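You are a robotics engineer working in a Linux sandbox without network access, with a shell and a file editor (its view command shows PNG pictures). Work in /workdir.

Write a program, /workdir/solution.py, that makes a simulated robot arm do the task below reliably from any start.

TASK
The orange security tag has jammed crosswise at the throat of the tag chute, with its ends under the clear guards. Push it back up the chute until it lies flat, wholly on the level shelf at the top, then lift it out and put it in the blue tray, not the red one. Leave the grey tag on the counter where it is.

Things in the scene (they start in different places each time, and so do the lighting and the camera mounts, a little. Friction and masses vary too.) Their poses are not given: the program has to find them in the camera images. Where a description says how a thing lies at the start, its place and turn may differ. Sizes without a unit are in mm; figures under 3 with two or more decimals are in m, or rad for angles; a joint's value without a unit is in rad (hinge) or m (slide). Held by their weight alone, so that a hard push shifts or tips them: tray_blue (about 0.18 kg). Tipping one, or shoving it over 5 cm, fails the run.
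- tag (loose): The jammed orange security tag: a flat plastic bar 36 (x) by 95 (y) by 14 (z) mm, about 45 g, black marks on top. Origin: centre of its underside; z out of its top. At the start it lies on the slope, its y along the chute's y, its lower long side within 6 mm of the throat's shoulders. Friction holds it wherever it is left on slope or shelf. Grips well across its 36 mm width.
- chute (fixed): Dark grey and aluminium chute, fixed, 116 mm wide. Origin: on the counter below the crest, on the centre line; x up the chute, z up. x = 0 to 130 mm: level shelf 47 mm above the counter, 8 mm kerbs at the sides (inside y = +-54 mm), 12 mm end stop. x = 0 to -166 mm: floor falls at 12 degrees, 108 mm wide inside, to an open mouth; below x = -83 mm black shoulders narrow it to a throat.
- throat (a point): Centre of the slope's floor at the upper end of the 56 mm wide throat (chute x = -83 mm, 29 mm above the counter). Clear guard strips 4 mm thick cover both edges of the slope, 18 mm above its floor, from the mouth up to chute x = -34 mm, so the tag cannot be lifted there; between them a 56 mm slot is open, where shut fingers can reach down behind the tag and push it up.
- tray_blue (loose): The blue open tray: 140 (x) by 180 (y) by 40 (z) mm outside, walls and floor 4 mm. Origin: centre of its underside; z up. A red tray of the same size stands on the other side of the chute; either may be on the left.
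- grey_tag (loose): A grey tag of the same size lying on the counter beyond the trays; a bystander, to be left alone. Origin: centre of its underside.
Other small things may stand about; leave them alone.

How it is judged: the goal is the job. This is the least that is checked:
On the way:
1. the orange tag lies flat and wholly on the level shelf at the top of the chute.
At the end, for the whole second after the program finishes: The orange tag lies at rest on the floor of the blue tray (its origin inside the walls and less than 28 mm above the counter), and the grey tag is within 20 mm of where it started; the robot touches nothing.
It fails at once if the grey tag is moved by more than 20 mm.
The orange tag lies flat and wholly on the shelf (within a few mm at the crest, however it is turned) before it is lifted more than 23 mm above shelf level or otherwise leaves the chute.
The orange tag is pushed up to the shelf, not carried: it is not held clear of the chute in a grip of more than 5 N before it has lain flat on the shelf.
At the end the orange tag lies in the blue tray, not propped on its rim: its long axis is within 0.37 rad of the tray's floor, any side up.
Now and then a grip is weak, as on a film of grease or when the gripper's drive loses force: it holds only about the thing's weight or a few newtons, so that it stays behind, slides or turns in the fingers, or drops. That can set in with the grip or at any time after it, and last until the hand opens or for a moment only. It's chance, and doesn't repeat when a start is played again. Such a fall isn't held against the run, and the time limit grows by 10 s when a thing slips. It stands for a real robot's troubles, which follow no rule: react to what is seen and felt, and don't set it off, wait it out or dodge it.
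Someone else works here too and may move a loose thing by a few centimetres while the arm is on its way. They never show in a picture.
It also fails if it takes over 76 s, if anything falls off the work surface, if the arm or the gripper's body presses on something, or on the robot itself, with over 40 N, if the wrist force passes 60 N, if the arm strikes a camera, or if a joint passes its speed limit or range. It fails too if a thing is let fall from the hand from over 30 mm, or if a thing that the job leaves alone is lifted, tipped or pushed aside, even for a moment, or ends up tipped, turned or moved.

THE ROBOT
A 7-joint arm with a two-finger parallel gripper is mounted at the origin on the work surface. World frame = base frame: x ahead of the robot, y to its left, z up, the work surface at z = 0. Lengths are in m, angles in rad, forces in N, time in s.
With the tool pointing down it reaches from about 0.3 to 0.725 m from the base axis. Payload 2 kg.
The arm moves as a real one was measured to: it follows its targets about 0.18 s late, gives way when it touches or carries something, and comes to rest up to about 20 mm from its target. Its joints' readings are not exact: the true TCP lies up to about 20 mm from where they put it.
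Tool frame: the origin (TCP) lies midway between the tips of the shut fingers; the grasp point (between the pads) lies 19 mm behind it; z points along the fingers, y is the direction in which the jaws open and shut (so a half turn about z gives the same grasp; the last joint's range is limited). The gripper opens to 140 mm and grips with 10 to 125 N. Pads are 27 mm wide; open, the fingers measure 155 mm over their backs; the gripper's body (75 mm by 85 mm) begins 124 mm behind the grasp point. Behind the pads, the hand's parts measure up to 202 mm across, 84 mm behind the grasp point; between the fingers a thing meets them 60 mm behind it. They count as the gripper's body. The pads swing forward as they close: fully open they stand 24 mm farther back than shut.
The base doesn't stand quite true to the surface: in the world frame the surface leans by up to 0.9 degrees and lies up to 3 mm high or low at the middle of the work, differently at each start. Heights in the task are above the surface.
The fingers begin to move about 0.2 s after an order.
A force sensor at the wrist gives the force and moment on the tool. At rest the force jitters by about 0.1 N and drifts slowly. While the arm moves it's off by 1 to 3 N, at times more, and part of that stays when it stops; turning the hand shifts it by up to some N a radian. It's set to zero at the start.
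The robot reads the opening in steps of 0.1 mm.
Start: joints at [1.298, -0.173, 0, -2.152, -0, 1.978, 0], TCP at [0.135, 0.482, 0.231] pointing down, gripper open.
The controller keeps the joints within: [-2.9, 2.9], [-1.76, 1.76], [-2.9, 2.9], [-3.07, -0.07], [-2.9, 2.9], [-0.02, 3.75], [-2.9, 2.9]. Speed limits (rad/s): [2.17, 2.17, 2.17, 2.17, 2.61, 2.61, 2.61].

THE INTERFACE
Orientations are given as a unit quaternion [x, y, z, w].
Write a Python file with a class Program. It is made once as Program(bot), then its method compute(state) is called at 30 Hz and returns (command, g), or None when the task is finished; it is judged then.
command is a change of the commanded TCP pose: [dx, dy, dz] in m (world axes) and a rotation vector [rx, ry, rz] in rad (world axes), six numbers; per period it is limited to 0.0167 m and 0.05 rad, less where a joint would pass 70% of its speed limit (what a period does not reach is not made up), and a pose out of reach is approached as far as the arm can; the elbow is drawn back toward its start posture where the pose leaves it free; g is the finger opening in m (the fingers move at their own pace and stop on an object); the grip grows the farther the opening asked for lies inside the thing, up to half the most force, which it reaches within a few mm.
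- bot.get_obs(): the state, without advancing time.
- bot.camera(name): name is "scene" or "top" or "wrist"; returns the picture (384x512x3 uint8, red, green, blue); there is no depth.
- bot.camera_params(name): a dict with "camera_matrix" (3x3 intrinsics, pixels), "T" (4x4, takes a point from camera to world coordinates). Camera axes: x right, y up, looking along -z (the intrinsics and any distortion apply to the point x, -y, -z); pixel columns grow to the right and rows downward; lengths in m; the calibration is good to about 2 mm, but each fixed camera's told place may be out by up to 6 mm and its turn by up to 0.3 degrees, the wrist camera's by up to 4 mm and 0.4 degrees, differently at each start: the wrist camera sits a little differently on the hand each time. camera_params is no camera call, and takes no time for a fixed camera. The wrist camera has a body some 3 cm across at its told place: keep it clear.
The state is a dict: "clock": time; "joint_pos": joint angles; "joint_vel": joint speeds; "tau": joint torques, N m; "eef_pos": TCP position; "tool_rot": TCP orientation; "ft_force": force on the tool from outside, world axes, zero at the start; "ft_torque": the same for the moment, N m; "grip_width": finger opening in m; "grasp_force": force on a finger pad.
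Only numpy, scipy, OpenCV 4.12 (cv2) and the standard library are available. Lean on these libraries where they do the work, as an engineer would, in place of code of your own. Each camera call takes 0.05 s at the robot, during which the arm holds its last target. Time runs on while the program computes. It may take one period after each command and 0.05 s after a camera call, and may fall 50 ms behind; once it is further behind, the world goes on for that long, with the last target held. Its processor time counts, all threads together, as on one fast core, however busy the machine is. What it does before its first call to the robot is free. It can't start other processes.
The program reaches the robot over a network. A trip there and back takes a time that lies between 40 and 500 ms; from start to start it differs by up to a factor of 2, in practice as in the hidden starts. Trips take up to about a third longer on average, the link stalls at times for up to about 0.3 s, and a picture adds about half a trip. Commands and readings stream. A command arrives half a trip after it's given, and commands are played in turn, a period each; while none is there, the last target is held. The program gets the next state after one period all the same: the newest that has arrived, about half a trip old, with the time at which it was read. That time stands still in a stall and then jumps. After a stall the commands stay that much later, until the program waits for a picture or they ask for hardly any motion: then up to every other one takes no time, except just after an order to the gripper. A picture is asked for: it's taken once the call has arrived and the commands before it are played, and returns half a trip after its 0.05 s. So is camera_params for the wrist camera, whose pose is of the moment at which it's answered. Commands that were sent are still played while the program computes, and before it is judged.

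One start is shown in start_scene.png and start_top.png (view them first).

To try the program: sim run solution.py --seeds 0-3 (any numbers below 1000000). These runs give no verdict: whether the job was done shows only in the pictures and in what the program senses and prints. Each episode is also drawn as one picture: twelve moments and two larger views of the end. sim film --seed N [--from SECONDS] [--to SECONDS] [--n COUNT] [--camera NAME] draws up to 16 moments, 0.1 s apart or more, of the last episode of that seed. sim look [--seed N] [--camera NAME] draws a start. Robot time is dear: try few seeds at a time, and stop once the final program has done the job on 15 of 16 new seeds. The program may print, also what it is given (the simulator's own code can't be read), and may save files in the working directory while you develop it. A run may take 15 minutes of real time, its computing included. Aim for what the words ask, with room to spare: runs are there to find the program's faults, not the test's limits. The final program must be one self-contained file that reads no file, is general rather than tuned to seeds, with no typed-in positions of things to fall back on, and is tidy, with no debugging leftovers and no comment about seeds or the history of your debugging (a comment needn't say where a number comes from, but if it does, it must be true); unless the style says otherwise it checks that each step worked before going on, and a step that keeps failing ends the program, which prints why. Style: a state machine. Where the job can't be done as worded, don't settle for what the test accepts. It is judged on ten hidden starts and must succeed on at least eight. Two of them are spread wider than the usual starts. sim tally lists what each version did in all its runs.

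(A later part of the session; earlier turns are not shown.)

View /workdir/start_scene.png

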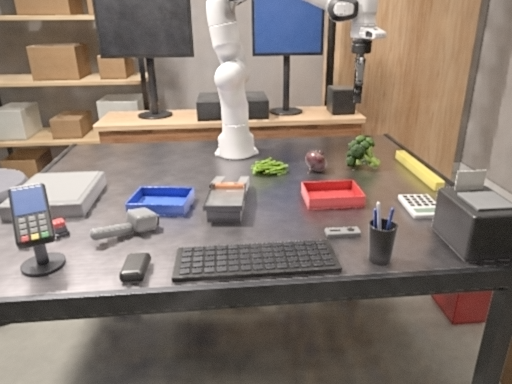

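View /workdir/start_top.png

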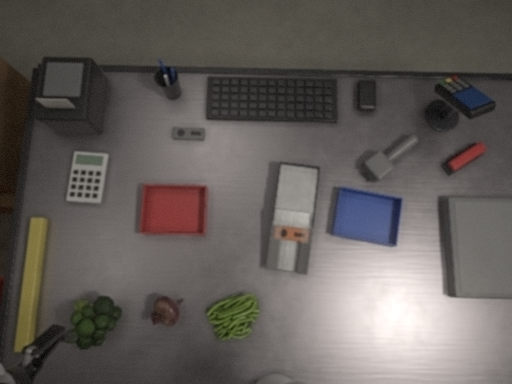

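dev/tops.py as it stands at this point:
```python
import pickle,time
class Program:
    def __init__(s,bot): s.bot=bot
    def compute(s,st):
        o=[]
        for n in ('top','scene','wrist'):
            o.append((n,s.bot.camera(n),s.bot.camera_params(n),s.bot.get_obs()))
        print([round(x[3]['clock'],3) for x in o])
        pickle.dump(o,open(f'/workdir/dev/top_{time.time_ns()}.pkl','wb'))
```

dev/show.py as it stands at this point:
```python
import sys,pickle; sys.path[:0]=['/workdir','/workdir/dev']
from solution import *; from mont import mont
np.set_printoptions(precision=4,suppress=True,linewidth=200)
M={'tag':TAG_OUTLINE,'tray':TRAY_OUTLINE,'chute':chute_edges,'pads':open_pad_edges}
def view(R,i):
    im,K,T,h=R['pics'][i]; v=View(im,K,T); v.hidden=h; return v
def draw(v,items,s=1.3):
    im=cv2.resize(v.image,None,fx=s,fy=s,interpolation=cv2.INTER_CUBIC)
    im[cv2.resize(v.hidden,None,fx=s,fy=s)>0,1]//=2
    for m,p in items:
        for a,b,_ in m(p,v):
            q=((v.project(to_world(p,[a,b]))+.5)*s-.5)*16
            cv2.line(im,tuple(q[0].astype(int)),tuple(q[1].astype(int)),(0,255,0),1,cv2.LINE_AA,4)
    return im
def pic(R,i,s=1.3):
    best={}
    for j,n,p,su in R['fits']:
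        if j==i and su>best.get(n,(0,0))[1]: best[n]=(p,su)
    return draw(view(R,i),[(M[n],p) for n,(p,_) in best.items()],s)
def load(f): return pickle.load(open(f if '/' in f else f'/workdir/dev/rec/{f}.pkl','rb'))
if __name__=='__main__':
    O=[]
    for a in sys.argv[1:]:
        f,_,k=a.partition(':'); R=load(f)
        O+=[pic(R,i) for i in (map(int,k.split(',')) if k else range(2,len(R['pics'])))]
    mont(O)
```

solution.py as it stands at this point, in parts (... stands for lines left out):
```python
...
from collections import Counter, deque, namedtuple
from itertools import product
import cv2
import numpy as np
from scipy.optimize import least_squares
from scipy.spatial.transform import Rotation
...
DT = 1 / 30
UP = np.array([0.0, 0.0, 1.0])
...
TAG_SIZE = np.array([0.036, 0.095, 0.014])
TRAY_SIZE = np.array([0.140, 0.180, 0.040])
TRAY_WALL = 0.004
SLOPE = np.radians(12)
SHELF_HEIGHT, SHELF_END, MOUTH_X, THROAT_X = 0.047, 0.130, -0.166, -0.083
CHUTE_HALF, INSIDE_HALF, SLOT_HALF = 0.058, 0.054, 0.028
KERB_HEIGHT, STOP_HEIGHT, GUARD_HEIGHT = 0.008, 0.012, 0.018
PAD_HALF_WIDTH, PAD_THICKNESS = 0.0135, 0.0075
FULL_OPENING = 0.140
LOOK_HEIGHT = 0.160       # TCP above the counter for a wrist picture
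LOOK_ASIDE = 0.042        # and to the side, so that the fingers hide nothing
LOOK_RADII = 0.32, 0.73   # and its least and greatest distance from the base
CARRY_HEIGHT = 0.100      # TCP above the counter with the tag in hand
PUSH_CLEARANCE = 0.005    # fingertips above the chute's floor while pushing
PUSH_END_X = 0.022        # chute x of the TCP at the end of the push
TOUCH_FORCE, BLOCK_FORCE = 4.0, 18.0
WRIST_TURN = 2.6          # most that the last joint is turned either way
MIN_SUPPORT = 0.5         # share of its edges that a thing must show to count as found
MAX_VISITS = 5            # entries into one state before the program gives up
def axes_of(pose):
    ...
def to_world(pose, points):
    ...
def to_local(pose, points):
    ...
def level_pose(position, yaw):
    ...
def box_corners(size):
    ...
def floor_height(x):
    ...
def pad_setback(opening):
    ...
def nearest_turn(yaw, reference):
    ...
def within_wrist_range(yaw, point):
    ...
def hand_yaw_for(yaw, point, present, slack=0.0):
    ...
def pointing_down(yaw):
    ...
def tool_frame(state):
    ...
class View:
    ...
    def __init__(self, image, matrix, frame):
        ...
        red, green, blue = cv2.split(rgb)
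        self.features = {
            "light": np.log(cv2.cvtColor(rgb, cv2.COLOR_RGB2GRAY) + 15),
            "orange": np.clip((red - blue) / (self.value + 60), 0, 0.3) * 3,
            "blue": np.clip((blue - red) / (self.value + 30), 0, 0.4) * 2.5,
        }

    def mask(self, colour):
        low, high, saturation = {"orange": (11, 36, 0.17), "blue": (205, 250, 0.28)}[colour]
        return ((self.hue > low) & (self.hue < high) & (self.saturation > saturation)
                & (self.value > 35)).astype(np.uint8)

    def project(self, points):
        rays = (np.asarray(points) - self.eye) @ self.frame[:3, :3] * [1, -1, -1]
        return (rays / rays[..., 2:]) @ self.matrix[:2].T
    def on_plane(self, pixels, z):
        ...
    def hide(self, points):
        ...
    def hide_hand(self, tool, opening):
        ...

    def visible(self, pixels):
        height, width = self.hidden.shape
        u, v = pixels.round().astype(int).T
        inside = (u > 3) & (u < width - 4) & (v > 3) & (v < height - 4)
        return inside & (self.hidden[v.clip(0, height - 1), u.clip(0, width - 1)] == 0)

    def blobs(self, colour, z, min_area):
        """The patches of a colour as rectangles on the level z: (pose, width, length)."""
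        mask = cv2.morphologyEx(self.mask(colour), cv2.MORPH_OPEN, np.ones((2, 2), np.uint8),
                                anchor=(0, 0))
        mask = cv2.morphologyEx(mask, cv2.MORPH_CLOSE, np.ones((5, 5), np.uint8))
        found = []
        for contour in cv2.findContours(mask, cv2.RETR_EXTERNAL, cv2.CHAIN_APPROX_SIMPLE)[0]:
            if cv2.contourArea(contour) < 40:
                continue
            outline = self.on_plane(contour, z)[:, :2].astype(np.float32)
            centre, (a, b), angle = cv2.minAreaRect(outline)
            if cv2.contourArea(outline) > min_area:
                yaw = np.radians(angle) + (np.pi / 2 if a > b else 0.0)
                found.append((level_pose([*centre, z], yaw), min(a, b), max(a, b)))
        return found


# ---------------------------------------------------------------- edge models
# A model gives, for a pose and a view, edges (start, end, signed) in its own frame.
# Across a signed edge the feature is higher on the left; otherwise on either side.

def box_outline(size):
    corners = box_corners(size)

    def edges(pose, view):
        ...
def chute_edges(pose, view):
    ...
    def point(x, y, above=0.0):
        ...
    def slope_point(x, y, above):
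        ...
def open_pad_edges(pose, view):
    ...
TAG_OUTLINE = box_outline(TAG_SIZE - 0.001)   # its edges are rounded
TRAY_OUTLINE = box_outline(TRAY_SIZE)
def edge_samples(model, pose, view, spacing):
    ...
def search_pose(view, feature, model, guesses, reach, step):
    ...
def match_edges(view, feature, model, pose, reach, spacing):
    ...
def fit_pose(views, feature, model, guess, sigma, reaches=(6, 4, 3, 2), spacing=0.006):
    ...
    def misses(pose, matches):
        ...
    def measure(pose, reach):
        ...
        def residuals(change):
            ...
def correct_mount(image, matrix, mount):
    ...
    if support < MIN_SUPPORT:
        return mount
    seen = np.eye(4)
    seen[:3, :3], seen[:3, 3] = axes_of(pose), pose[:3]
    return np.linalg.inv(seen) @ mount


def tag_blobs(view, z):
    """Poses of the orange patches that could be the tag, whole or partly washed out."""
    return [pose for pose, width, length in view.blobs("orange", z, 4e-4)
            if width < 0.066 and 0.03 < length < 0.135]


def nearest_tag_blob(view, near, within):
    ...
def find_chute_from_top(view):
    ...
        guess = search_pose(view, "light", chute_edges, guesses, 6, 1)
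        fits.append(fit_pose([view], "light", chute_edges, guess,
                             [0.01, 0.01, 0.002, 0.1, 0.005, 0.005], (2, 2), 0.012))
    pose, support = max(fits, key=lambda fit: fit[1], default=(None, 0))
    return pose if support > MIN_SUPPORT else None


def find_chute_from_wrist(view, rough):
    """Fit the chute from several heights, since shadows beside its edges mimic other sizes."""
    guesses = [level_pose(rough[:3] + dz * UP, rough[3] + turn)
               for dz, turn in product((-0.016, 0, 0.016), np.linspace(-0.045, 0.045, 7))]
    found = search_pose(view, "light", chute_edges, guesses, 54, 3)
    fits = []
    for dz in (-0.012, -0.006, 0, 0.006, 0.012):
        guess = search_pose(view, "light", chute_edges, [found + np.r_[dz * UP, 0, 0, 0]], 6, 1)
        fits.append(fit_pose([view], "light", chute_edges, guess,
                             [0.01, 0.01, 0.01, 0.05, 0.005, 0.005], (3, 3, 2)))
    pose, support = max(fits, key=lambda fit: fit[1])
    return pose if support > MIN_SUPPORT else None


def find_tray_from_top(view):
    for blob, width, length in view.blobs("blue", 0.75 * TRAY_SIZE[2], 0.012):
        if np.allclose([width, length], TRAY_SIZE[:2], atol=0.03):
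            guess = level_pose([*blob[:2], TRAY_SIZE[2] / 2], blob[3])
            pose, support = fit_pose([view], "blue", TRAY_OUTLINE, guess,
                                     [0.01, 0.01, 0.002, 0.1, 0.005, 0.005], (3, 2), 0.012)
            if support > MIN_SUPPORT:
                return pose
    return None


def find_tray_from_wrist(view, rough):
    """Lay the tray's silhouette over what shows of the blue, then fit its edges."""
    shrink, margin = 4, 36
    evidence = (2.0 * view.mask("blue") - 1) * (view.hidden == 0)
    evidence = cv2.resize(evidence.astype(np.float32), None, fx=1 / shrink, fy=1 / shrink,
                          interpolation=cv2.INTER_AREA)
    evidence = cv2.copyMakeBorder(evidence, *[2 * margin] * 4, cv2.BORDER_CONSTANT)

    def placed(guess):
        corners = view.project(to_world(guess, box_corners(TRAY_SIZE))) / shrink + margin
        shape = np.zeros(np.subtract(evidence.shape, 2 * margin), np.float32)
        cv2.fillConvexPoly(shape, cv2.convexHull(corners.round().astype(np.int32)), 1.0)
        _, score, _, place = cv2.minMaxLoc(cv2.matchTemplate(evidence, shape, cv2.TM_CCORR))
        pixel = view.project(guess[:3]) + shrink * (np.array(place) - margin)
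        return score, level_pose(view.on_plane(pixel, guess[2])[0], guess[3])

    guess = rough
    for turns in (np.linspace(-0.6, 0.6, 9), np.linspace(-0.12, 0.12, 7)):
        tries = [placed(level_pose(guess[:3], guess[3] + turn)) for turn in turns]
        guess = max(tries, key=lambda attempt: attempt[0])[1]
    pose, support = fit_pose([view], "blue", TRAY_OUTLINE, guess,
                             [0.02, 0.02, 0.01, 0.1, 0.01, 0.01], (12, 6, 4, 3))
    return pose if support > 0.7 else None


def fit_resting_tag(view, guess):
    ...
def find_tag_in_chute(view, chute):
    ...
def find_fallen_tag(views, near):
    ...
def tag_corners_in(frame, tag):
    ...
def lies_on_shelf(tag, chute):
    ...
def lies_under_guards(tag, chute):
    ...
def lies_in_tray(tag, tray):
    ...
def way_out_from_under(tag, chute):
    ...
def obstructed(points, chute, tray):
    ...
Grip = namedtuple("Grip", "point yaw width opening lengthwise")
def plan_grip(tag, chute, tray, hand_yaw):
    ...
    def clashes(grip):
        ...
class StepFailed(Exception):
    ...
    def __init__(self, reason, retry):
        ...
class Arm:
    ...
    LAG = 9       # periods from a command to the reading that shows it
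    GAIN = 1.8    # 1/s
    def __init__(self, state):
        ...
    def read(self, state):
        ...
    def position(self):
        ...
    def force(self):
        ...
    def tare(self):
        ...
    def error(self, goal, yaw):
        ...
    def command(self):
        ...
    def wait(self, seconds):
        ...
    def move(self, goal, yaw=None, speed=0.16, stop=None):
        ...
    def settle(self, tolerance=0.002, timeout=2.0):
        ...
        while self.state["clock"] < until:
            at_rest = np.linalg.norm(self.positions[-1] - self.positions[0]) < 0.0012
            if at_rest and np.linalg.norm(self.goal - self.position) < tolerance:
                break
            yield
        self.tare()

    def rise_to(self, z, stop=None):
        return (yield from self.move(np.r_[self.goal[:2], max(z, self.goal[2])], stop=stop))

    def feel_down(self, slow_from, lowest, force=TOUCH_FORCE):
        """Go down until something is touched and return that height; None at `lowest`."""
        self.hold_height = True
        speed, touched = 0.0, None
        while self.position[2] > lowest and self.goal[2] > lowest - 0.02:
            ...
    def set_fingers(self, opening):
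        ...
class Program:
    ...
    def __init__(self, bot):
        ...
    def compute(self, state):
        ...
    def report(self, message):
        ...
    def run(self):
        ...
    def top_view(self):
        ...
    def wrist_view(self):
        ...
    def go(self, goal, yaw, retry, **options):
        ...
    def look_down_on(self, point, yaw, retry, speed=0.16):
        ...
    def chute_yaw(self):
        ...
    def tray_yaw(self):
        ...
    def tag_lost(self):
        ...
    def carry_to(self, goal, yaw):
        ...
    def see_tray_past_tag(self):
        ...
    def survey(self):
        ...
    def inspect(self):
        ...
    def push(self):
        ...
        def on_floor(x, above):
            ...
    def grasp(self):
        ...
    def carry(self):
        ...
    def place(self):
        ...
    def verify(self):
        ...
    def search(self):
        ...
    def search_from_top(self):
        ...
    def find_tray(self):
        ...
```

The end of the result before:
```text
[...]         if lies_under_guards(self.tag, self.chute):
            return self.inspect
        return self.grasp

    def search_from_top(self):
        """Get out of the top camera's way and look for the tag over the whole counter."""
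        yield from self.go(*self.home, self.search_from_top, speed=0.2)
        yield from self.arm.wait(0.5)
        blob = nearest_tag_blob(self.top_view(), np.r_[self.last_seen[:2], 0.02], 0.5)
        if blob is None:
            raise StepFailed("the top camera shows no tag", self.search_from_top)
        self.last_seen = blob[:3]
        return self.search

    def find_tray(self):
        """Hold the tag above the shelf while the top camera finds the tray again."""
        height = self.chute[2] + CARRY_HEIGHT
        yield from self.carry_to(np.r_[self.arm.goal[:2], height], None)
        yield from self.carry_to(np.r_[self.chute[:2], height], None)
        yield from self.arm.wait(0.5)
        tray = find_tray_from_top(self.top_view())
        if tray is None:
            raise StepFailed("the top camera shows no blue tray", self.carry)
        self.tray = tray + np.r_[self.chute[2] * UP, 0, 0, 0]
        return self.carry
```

```bash
cd /workdir; sim run solution.py --seeds 108-115 | grep -v -e drawn -e printed: | awk '/^seed/{printf "\n"} /^seed|peaks|failed|giving|done|rror/{print;next} {printf "%s@%s ",$3,$1}'; sim tally | tail -1
python3 -c "
import cv2,glob,numpy as np
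I=[cv2.resize(cv2.imread(glob.glob(f'pics/film_*_{s}.png')[0])[675:,:600],(440,330)) for s in range(100,116)]
cv2.imwrite('m.png',np.vstack([np.hstack(I[k:k+4]) for k in range(0,16,4)]))"
```

View /workdir/m.png

```text

seed 108: ran (43.6 s, 0.78 s of it while the program computed)
  peaks (forces smoothed over 0.04 s; joint_speed as a share of its limit): {'wrist_N': 6.74, 'joint_speed': 0.29}; upsets: ['tray_blue was moved 27 mm at 28.5 s']
survey@0.0 inspect@0.0 push@4.9 inspect@17.1 grasp@19.0 carry@26.0 place@32.4 verify@39.7      42.0 s  done: the tag lies in the blue tray

seed 109: ran (40.47 s, 0.71 s of it while the program computed)
  peaks (forces smoothed over 0.04 s; joint_speed as a share of its limit): {'wrist_N': 5.87, 'joint_speed': 0.28}
survey@0.0 inspect@0.0 push@4.4 inspect@16.2 grasp@18.8 carry@26.3 place@30.8 verify@36.2      38.8 s  done: the tag lies in the blue tray

seed 110: ran (3.03 s, 0.26 s of it while the program computed)
  peaks (forces smoothed over 0.04 s; joint_speed as a share of its limit): {'wrist_N': 0.04, 'joint_speed': 0.0}
survey@0.0       0.0 s  survey failed: the top camera shows no blue tray
survey@0.0       0.3 s  survey failed: the top camera shows no blue tray
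survey@0.3       0.6 s  survey failed: the top camera shows no blue tray
survey@0.6       0.8 s  survey failed: the top camera shows no blue tray
survey@0.8       1.1 s  survey failed: the top camera shows no blue tray
      1.1 s  giving up at survey: the top camera shows no blue tray

seed 111: ran (42.08 s, 0.72 s of it while the program computed)
  peaks (forces smoothed over 0.04 s; joint_speed as a share of its limit): {'wrist_N': 5.06, 'joint_speed': 0.32}
survey@0.0 inspect@0.0 push@5.3 inspect@17.1 grasp@19.9 carry@27.3 place@31.3 verify@37.7      40.5 s  done: the tag lies in the blue tray

seed 112: ran (40.07 s, 0.68 s of it while the program computed)
  peaks (forces smoothed over 0.04 s; joint_speed as a share of its limit): {'wrist_N': 6.76, 'joint_speed': 0.25}
survey@0.0 inspect@0.0 push@4.6 inspect@16.3 grasp@18.7 carry@25.6 place@29.3 verify@35.4      38.3 s  done: the tag lies in the blue tray

seed 113: ran (41.58 s, 0.69 s of it while the program computed)
  peaks (forces smoothed over 0.04 s; joint_speed as a share of its limit): {'wrist_N': 5.12, 'joint_speed': 0.32}
survey@0.0 inspect@0.0 push@4.7 inspect@16.4 grasp@19.2 carry@26.5 place@31.2 verify@37.1      39.9 s  done: the tag lies in the blue tray

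seed 114: ran (43.64 s, 0.73 s of it while the program computed)
  peaks (forces smoothed over 0.04 s; joint_speed as a share of its limit): {'wrist_N': 5.46, 'joint_speed': 0.32}
survey@0.0 inspect@0.0 push@5.4 inspect@17.9 grasp@20.6 carry@28.6 place@33.9 verify@39.4      42.0 s  done: the tag lies in the blue tray

seed 115: ran (39.97 s, 0.7 s of it while the program computed)
  peaks (forces smoothed over 0.04 s; joint_speed as a share of its limit): {'wrist_N': 6.01, 'joint_speed': 0.35}
survey@0.0 inspect@0.0 push@4.7 inspect@16.7 grasp@18.6 carry@25.4 place@29.4 verify@35.9      38.4 s  done: the tag lies in the blue tray
@8 version 8, solution.py as it stands: 16 runs, on seeds 100-115; peak wrist force 7 N, highest fall 1 mm, largest shift of a thing to be left alone 0 mm
```

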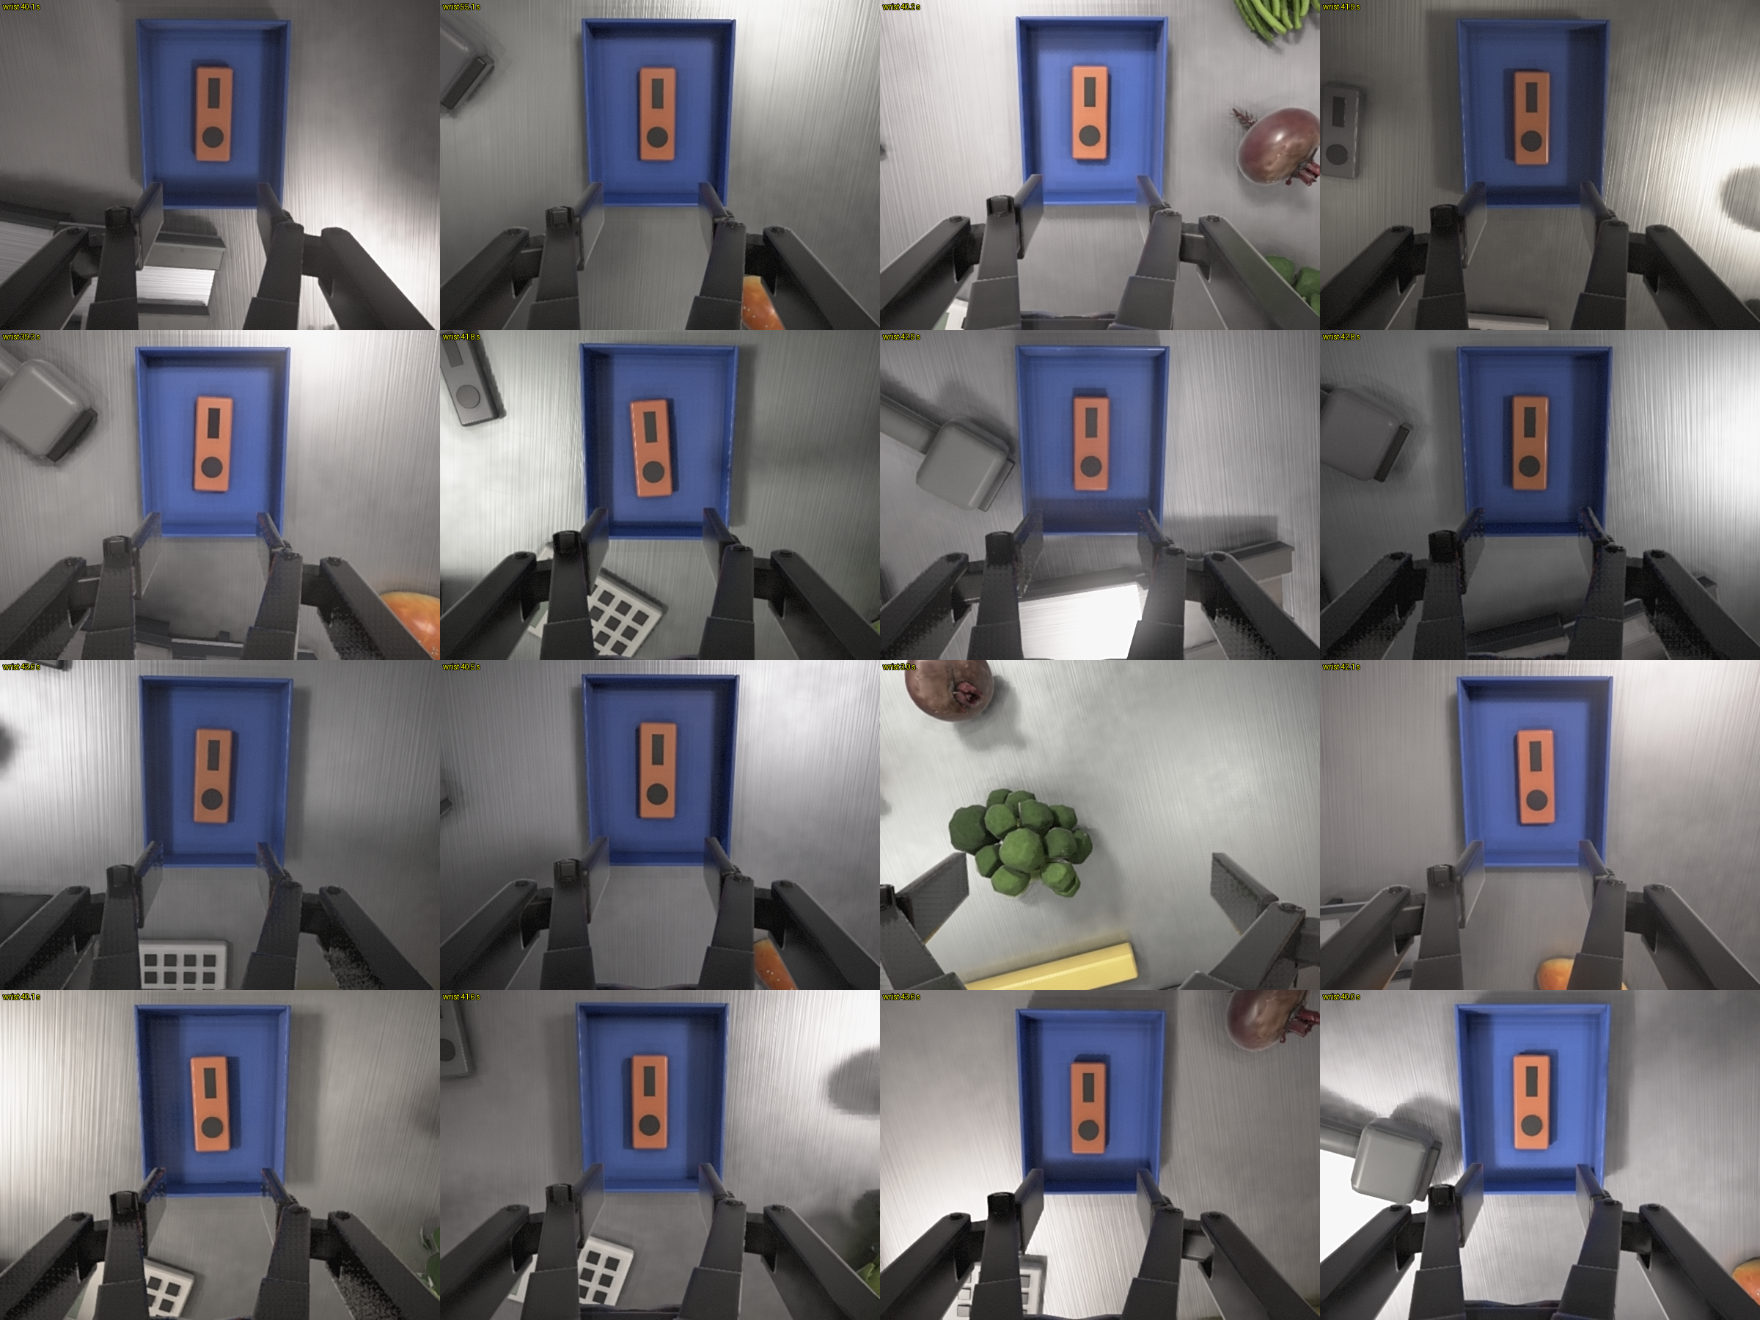

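```bash
cd /workdir; sim run dev/tops.py --seeds 110 >/dev/null; cat > dev/t6.py <<'E'
from show import *
import glob
o=pickle.load(open(sorted(glob.glob('/workdir/dev/top_*.pkl'))[-1],'rb'))
n,im,cp,st=o[0]; v=View(im,cp['camera_matrix'],cp['T'])
print(v.blobs('blue',.03,.001))
mont([cv2.resize(x,None,fx=1.8,fy=1.8) for x in (im,np.dstack([v.mask('blue')*255,v.mask('orange')*255,(v.features['blue']*255).astype(np.uint8)]))],c=2)
E
python3 dev/t6.py
```

View /workdir/m.png

```text
[(array([ 0.4974, -0.3348,  0.03  ,  3.0571,  0.    ,  0.    ]), 0.13903790712356567, 0.18274477124214172), (array([ 0.8588, -0.5827,  0.03  ,  2.4827,  0.    ,  0.    ]), 0.07034377008676529, 0.1031210869550705), (array([0.9254, 0.3987, 0.03  , 2.8346, 0.    , 0.    ]), 0.03461010009050369, 0.07209207117557526)]
```

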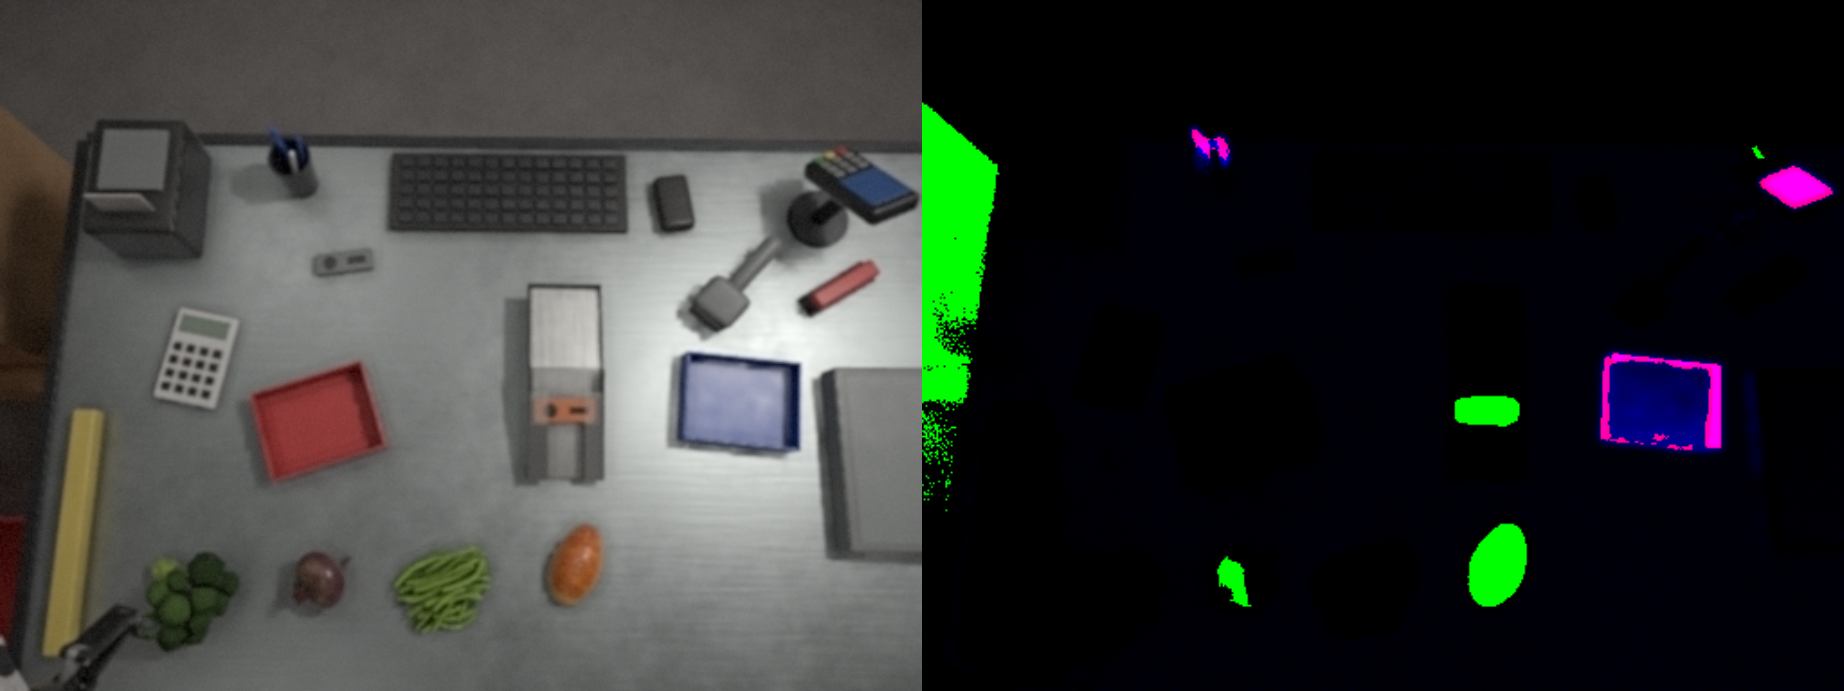

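```bash
cd /workdir; python3 - <<'E'
s=open('solution.py').read()
def rep(a,b,n=1):
    global s
    assert s.count(a)==n,(a,s.count(a)); s=s.replace(a,b)
rep('''    def mask(self, colour):
        low, high, saturation = {"orange": (11, 36, 0.17), "blue": (205, 250, 0.28)}[colour]
''','''    def mask(self, colour, pale=False):
        """The pixels of a colour; with `pale`, also those that glare has washed out."""
        low, high, saturation = {"orange": (11, 36, 0.17), "blue": (205, 250, 0.28)}[colour]
        saturation *= 0.5 if pale else 1.0
''')
a=s.index("    def blobs("); b=s.index("# ---------------------------------------------------------------- edge models")
s=s[:a]+'''    def patches(self, colour, pale=False):
        """The convex outlines of the patches of a colour, in pixels."""
        mask = cv2.morphologyEx(self.mask(colour, pale), cv2.MORPH_CLOSE, np.ones((3, 3), np.uint8))
        contours = cv2.findContours(mask, cv2.RETR_EXTERNAL, cv2.CHAIN_APPROX_SIMPLE)[0]
        return [cv2.convexHull(contour) for contour in contours if cv2.contourArea(contour) > 40]

    def blobs(self, colour, z, pale):
        """The patches of a colour as rectangles on the level z: (pose, width, length)."""
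        found = []
        for patch in self.patches(colour, pale):
            outline = self.on_plane(patch, z)[:, :2].astype(np.float32)
            centre, (a, b), angle = cv2.minAreaRect(outline)
            yaw = np.radians(angle) + (np.pi / 2 if a > b else 0.0)
            found.append((level_pose([*centre, z], yaw), min(a, b), max(a, b)))
        return found


'''+s[b:]
a=s.index("def tag_blobs("); b=s.index("def find_chute_from_wrist")
s=s[:a]+'''def tag_blobs(view, z, pale):
    """Poses of the orange patches that could be the tag, whole or partly washed out."""
    return [pose for pose, width, length in view.blobs("orange", z, pale)
            if 0.012 < width < 0.066 and 0.035 < length < 0.135]


def nearest_tag_blob(view, near, within):
    def distance(pose):
        return np.linalg.norm(pose[:2] - near[:2])

    for pale in (False, True):
        blob = min(tag_blobs(view, near[2], pale), key=distance, default=None)
        if blob is not None and distance(blob) < within:
            return blob
    return None


def find_chute_from_top(view):
    """Try a chute, either way round, under each orange patch; None if none fits."""
    blobs = tag_blobs(view, SHELF_HEIGHT, False) + tag_blobs(view, SHELF_HEIGHT, True)
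    to_crest = [-THROAT_X - TAG_SIZE[0] / 2, 0, 0]
    fits = []
    for blob, flip in product(blobs, (0, np.pi)):
        if np.linalg.norm(blob[:2]) > LOOK_RADII[1]:
            continue
        yaws = blob[3] + flip + np.radians(np.arange(-15, 16, 3))
        guesses = [level_pose(to_world(level_pose([*blob[:2], 0], yaw), to_crest), yaw)
                   for yaw in yaws]
        guess = search_pose(view, "light", chute_edges, guesses, 8, 1)
        fits.append(fit_pose([view], "light", chute_edges, guess,
                             [0.01, 0.01, 0.002, 0.1, 0.005, 0.005], (2, 2), 0.012))
    pose, support = max(fits, key=lambda fit: fit[1], default=(None, 0))
    return pose if support > MIN_SUPPORT else None


'''+s[b:]
rep('''    for blob, width, length in view.blobs("blue", 0.75 * TRAY_SIZE[2], 0.012):
''','''    z = 0.75 * TRAY_SIZE[2]
    for blob, width, length in view.blobs("blue", z, False) + view.blobs("blue", z, True):
''')
rep('''    evidence = (2.0 * view.mask("blue") - 1) * (view.hidden == 0)
''','''    blue = view.mask("blue", pale=True) & (view.value > 120)
    for patch in view.patches("blue"):
        cv2.fillConvexPoly(blue, patch, 1)
    evidence = (2.0 * blue - 1) * (view.hidden == 0)
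''')
rep('''    def rise_to(self, z, stop=None):
        return (yield from self.move(np.r_[self.goal[:2], max(z, self.goal[2])], stop=stop))
''','''    def rise_to(self, z):
        yield from self.move(np.r_[self.goal[:2], max(z, self.goal[2])])
''')
open('solution.py','w').write(s)
E
awk 'length>100' solution.py
mkdir -p dev/looks; for s in $(seq 200 259); do f=$(sim look --seed $s --camera top | awk '{print $2}'); cp $f dev/looks/$s.png; done
cat > dev/t7.py <<'E'
from show import *
import glob,time,solution
_f=solution.fit_pose; S=[]
def f2(*a):
    r=_f(*a); S.append(round(r[1],2)); return r
solution.fit_pose=f2
T=[pickle.load(open(f,'rb'))[0] for f in sorted(glob.glob('/workdir/dev/top_*.pkl'))]
items=[(i,t[1],t[2]) for i,t in enumerate(T)]+[(f[-7:-4],cv2.imread(f)[...,::-1].copy(),T[2][2]) for f in sorted(glob.glob('/workdir/dev/looks/*.png'))]
O=[]
for n,im,cp in items:
    v=View(im,cp['camera_matrix'],cp['T']); S.clear(); t=time.time(); c=find_chute_from_top(v); a=sorted(S)[::-1][:4]; S.clear(); tr=find_tray_from_top(v)
    print(n,a,S,None if c is None else c[[0,1,3]].round(2),None if tr is None else tr[:2].round(2),round(time.time()-t,2))
    O.append(draw(v,[(m,p) for m,p in((chute_edges,c),(TRAY_OUTLINE,tr)) if p is not None],1)[110:310,90:460][::1,::1])
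mont([cv2.resize(o,None,fx=.85,fy=.85) for o in O[11:]],c=6)
E
python3 dev/t7.py
```

View /workdir/m.png

```text
0 [0.84, 0.84, 0.27, 0.27] [0.77] [ 0.55 -0.06  6.03] [0.56 0.41] 0.19
1 [0.82, 0.82, 0.32, 0.31] [0.99] [ 0.58 -0.12  6.04] [ 0.56 -0.3 ] 0.19
2 [0.89, 0.88, 0.28, 0.27] [0.99] [0.57 0.02 0.05] [ 0.55 -0.27] 0.2
3 [0.81, 0.81, 0.28, 0.28] [0.99] [0.57 0.16 0.25] [0.52 0.38] 0.22
4 [0.78, 0.78, 0.29, 0.28] [0.92] [ 0.63 -0.08  6.15] [ 0.54 -0.33] 0.2
5 [0.92, 0.92, 0.33, 0.26] [0.99] [0.59 0.05 6.13] [0.39 0.38] 0.11
6 [0.91, 0.91, 0.35, 0.28] [0.98] [ 0.54 -0.    6.21] [ 0.4 -0.2] 0.21
7 [0.91, 0.91, 0.38, 0.37] [0.96] [0.51 0.09 0.16] [ 0.44 -0.26] 0.21
8 [0.83, 0.82, 0.32, 0.26] [0.99] [ 0.56 -0.    0.19] [ 0.36 -0.32] 0.19
9 [0.83, 0.83, 0.18, 0.17] [0.97] [ 0.62 -0.08  6.07] [0.39 0.26] 0.1
10 [0.87, 0.87, 0.31, 0.31] [0.84] [ 0.54 -0.06 -0.01] [ 0.49 -0.34] 0.21
200 [0.92, 0.92, 0.26, 0.26] [0.98] [0.54 0.09 6.14] [ 0.49 -0.21] 0.18
201 [0.94, 0.94, 0.3, 0.29] [0.99] [ 0.59 -0.09  0.14] [0.37 0.26] 0.18
202 [0.82, 0.82, 0.32, 0.26] [1.0] [ 0.54 -0.09  0.2 ] [ 0.48 -0.31] 0.18
203 [0.75, 0.75, 0.26, 0.25] [1.0] [ 0.61 -0.02  6.16] [0.54 0.29] 0.2
204 [0.9, 0.9, 0.28, 0.27] [0.99] [0.56 0.06 6.16] [0.43 0.46] 0.19
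205 [0.93, 0.93, 0.31, 0.29] [0.98] [ 0.55 -0.14  6.15] [0.54 0.38] 0.19
206 [0.79, 0.79, 0.23, 0.22] [0.95] [ 0.61 -0.    6.22] [0.54 0.28] 0.18
207 [0.81, 0.81, 0.31, 0.31] [1.0] [0.62 0.13 0.06] [0.44 0.34] 0.19
208 [0.78, 0.77, 0.36, 0.29] [0.98] [ 0.52  0.09 -0.  ] [ 0.36 -0.22] 0.2
209 [0.85, 0.85, 0.24, 0.24] [0.99] [0.58 0.06 5.98] [ 0.45 -0.33] 0.2
210 [0.95, 0.95, 0.28, 0.27] [0.99] [ 0.51 -0.05  0.11] [ 0.43 -0.33] 0.18
211 [0.94, 0.94, 0.2, 0.2] [1.0] [0.53 0.03 0.07] [0.37 0.26] 0.1
212 [0.79, 0.79, 0.33, 0.3] [0.99] [0.49 0.03 0.12] [ 0.42 -0.31] 0.19
213 [0.88, 0.88, 0.25, 0.21] [0.99] [0.58 0.03 0.06] [0.34 0.41] 0.1
214 [0.76, 0.74, 0.22, 0.22] [0.98] [0.58 0.06 0.09] [0.39 0.38] 0.12
215 [0.77, 0.77, 0.34, 0.28] [0.99] [ 0.54 -0.02  0.32] [ 0.55 -0.27] 0.19
216 [0.88, 0.88, 0.28, 0.28] [1.0] [ 0.57 -0.06  0.07] [0.54 0.27] 0.19
217 [0.88, 0.88, 0.27, 0.26] [0.95] [0.58 0.07 0.09] [ 0.47 -0.34] 0.19
218 [0.84, 0.83, 0.4, 0.39] [0.96] [0.6  0.04 0.11] [0.55 0.4 ] 0.19
219 [0.83, 0.83, 0.3, 0.29] [0.99] [ 0.6  -0.1   0.37] [0.57 0.38] 0.19
220 [0.88, 0.88, 0.33, 0.26] [0.57] [ 0.55 -0.15  0.17] [ 0.52 -0.35] 0.19
221 [0.83, 0.83, 0.26, 0.25] [0.96] [0.54 0.06 0.16] [0.49 0.25] 0.19
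222 [0.89, 0.89, 0.28, 0.28] [0.96] [0.52 0.15 0.2 ] [0.41 0.39] 0.19
223 [0.87, 0.87, 0.54, 0.42] [0.99] [0.56 0.1  6.16] [ 0.45 -0.18] 0.23
224 [0.78, 0.78, 0.32, 0.29] [0.99] [0.59 0.04 6.07] [ 0.48 -0.23] 0.2
225 [0.88, 0.88, 0.34, 0.28] [0.99] [ 0.6  -0.08 -0.03] [ 0.44 -0.28] 0.18
226 [0.82, 0.81, 0.32, 0.3] [0.96] [0.5  0.09 0.18] [ 0.38 -0.24] 0.19
227 [0.91, 0.91, 0.18, 0.18] [0.98] [ 0.5  -0.1  -0.05] [0.38 0.3 ] 0.09
228 [0.63, 0.62, 0.32, 0.29] [0.92] [0.64 0.01 6.17] [ 0.47 -0.35] 0.21
229 [0.74, 0.74, 0.27, 0.26] [0.97] [0.6  0.02 6.13] [0.46 0.39] 0.21
230 [0.92, 0.92, 0.33, 0.31] [1.0] [ 0.62 -0.08  0.41] [0.35 0.26] 0.1
231 [0.92, 0.92, 0.28, 0.28] [0.99] [0.51 0.03 6.09] [0.62 0.28] 0.2
232 [0.88, 0.88, 0.24, 0.2] [0.96] [0.51 0.13 6.13] [ 0.43 -0.33] 0.21
233 [0.88, 0.88, 0.23, 0.22] [0.96] [ 0.62  0.07 -0.01] [0.39 0.32] 0.1
234 [0.92, 0.92, 0.34, 0.34] [0.99] [ 0.5  -0.09  6.15] [ 0.38 -0.3 ] 0.18
235 [0.82, 0.82, 0.27, 0.25] [0.99] [ 0.53 -0.08  6.08] [ 0.51 -0.3 ] 0.18
236 [0.91, 0.91, 0.46, 0.42] [0.99] [ 0.57 -0.06  0.17] [ 0.41 -0.28] 0.23
237 [0.79, 0.79, 0.49, 0.43] [0.93] [ 0.55 -0.04  0.17] [ 0.38 -0.3 ] 0.23
238 [0.84, 0.84, 0.26, 0.25] [0.99] [0.57 0.03 0.05] [ 0.43 -0.28] 0.2
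239 [0.76, 0.74, 0.25, 0.24] [0.99] [ 0.53  0.01 -0.03] [0.48 0.24] 0.17
240 [0.87, 0.87, 0.27, 0.26] [0.99] [0.55 0.03 0.07] [ 0.46 -0.32] 0.2
241 [0.76, 0.76, 0.3, 0.27] [1.0] [0.62 0.09 0.01] [0.58 0.29] 0.19
242 [0.77, 0.76, 0.27, 0.26] [0.94] [ 0.6  -0.03  6.07] [0.45 0.43] 0.19
243 [0.83, 0.83, 0.23, 0.23] [0.88] [0.54 0.18 0.25] [ 0.54 -0.17] 0.2
244 [0.84, 0.83, 0.31, 0.28] [1.0] [0.56 0.1  0.13] [0.52 0.42] 0.19
245 [0.88, 0.87, 0.31, 0.3] [0.97] [0.49 0.1  6.03] [ 0.5  -0.18] 0.2
246 [0.91, 0.9, 0.32, 0.32] [1.0] [ 0.55 -0.08  0.13] [0.5  0.38] 0.2
247 [0.83, 0.83, 0.18, 0.18] [0.99] [0.59 0.12 0.12] [ 0.53 -0.21] 0.09
248 [0.85, 0.84, 0.24, 0.22] [0.99] [ 0.53 -0.    0.17] [0.44 0.22] 0.18
249 [0.91, 0.91, 0.27, 0.27] [0.99] [ 0.55 -0.02  6.02] [0.37 0.25] 0.19
250 [0.68, 0.68, 0.22, 0.2] [0.99] [0.65 0.01 6.12] [ 0.5  -0.26] 0.18
251 [0.79, 0.76, 0.23, 0.22] [0.99] [ 0.58 -0.07  6.21] [0.36 0.34] 0.11
252 [0.91, 0.91, 0.27, 0.27] [0.99] [0.59 0.1  6.33] [ 0.5 -0.2] 0.19
253 [0.85, 0.8, 0.24, 0.24] [0.77] [ 0.59 -0.06  0.14] [ 0.49 -0.33] 0.21
254 [0.82, 0.82, 0.28, 0.26] [0.96] [ 0.54 -0.03  6.05] [0.56 0.29] 0.19
255 [0.92, 0.92, 0.32, 0.31] [0.95] [0.59 0.11 0.06] [0.55 0.41] 0.2
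256 [0.73, 0.72, 0.29, 0.23] [0.95] [0.59 0.1  0.01] [ 0.53 -0.3 ] 0.19
257 [0.89, 0.89, 0.29, 0.28] [0.99] [0.58 0.01 0.38] [ 0.56 -0.32] 0.18
258 [0.89, 0.89, 0.2, 0.19] [1.0] [0.52 0.03 6.07] [0.35 0.43] 0.1
259 [0.87, 0.87, 0.33, 0.32] [0.99] [0.54 0.03 0.2 ] [ 0.49 -0.28] 0.19
```

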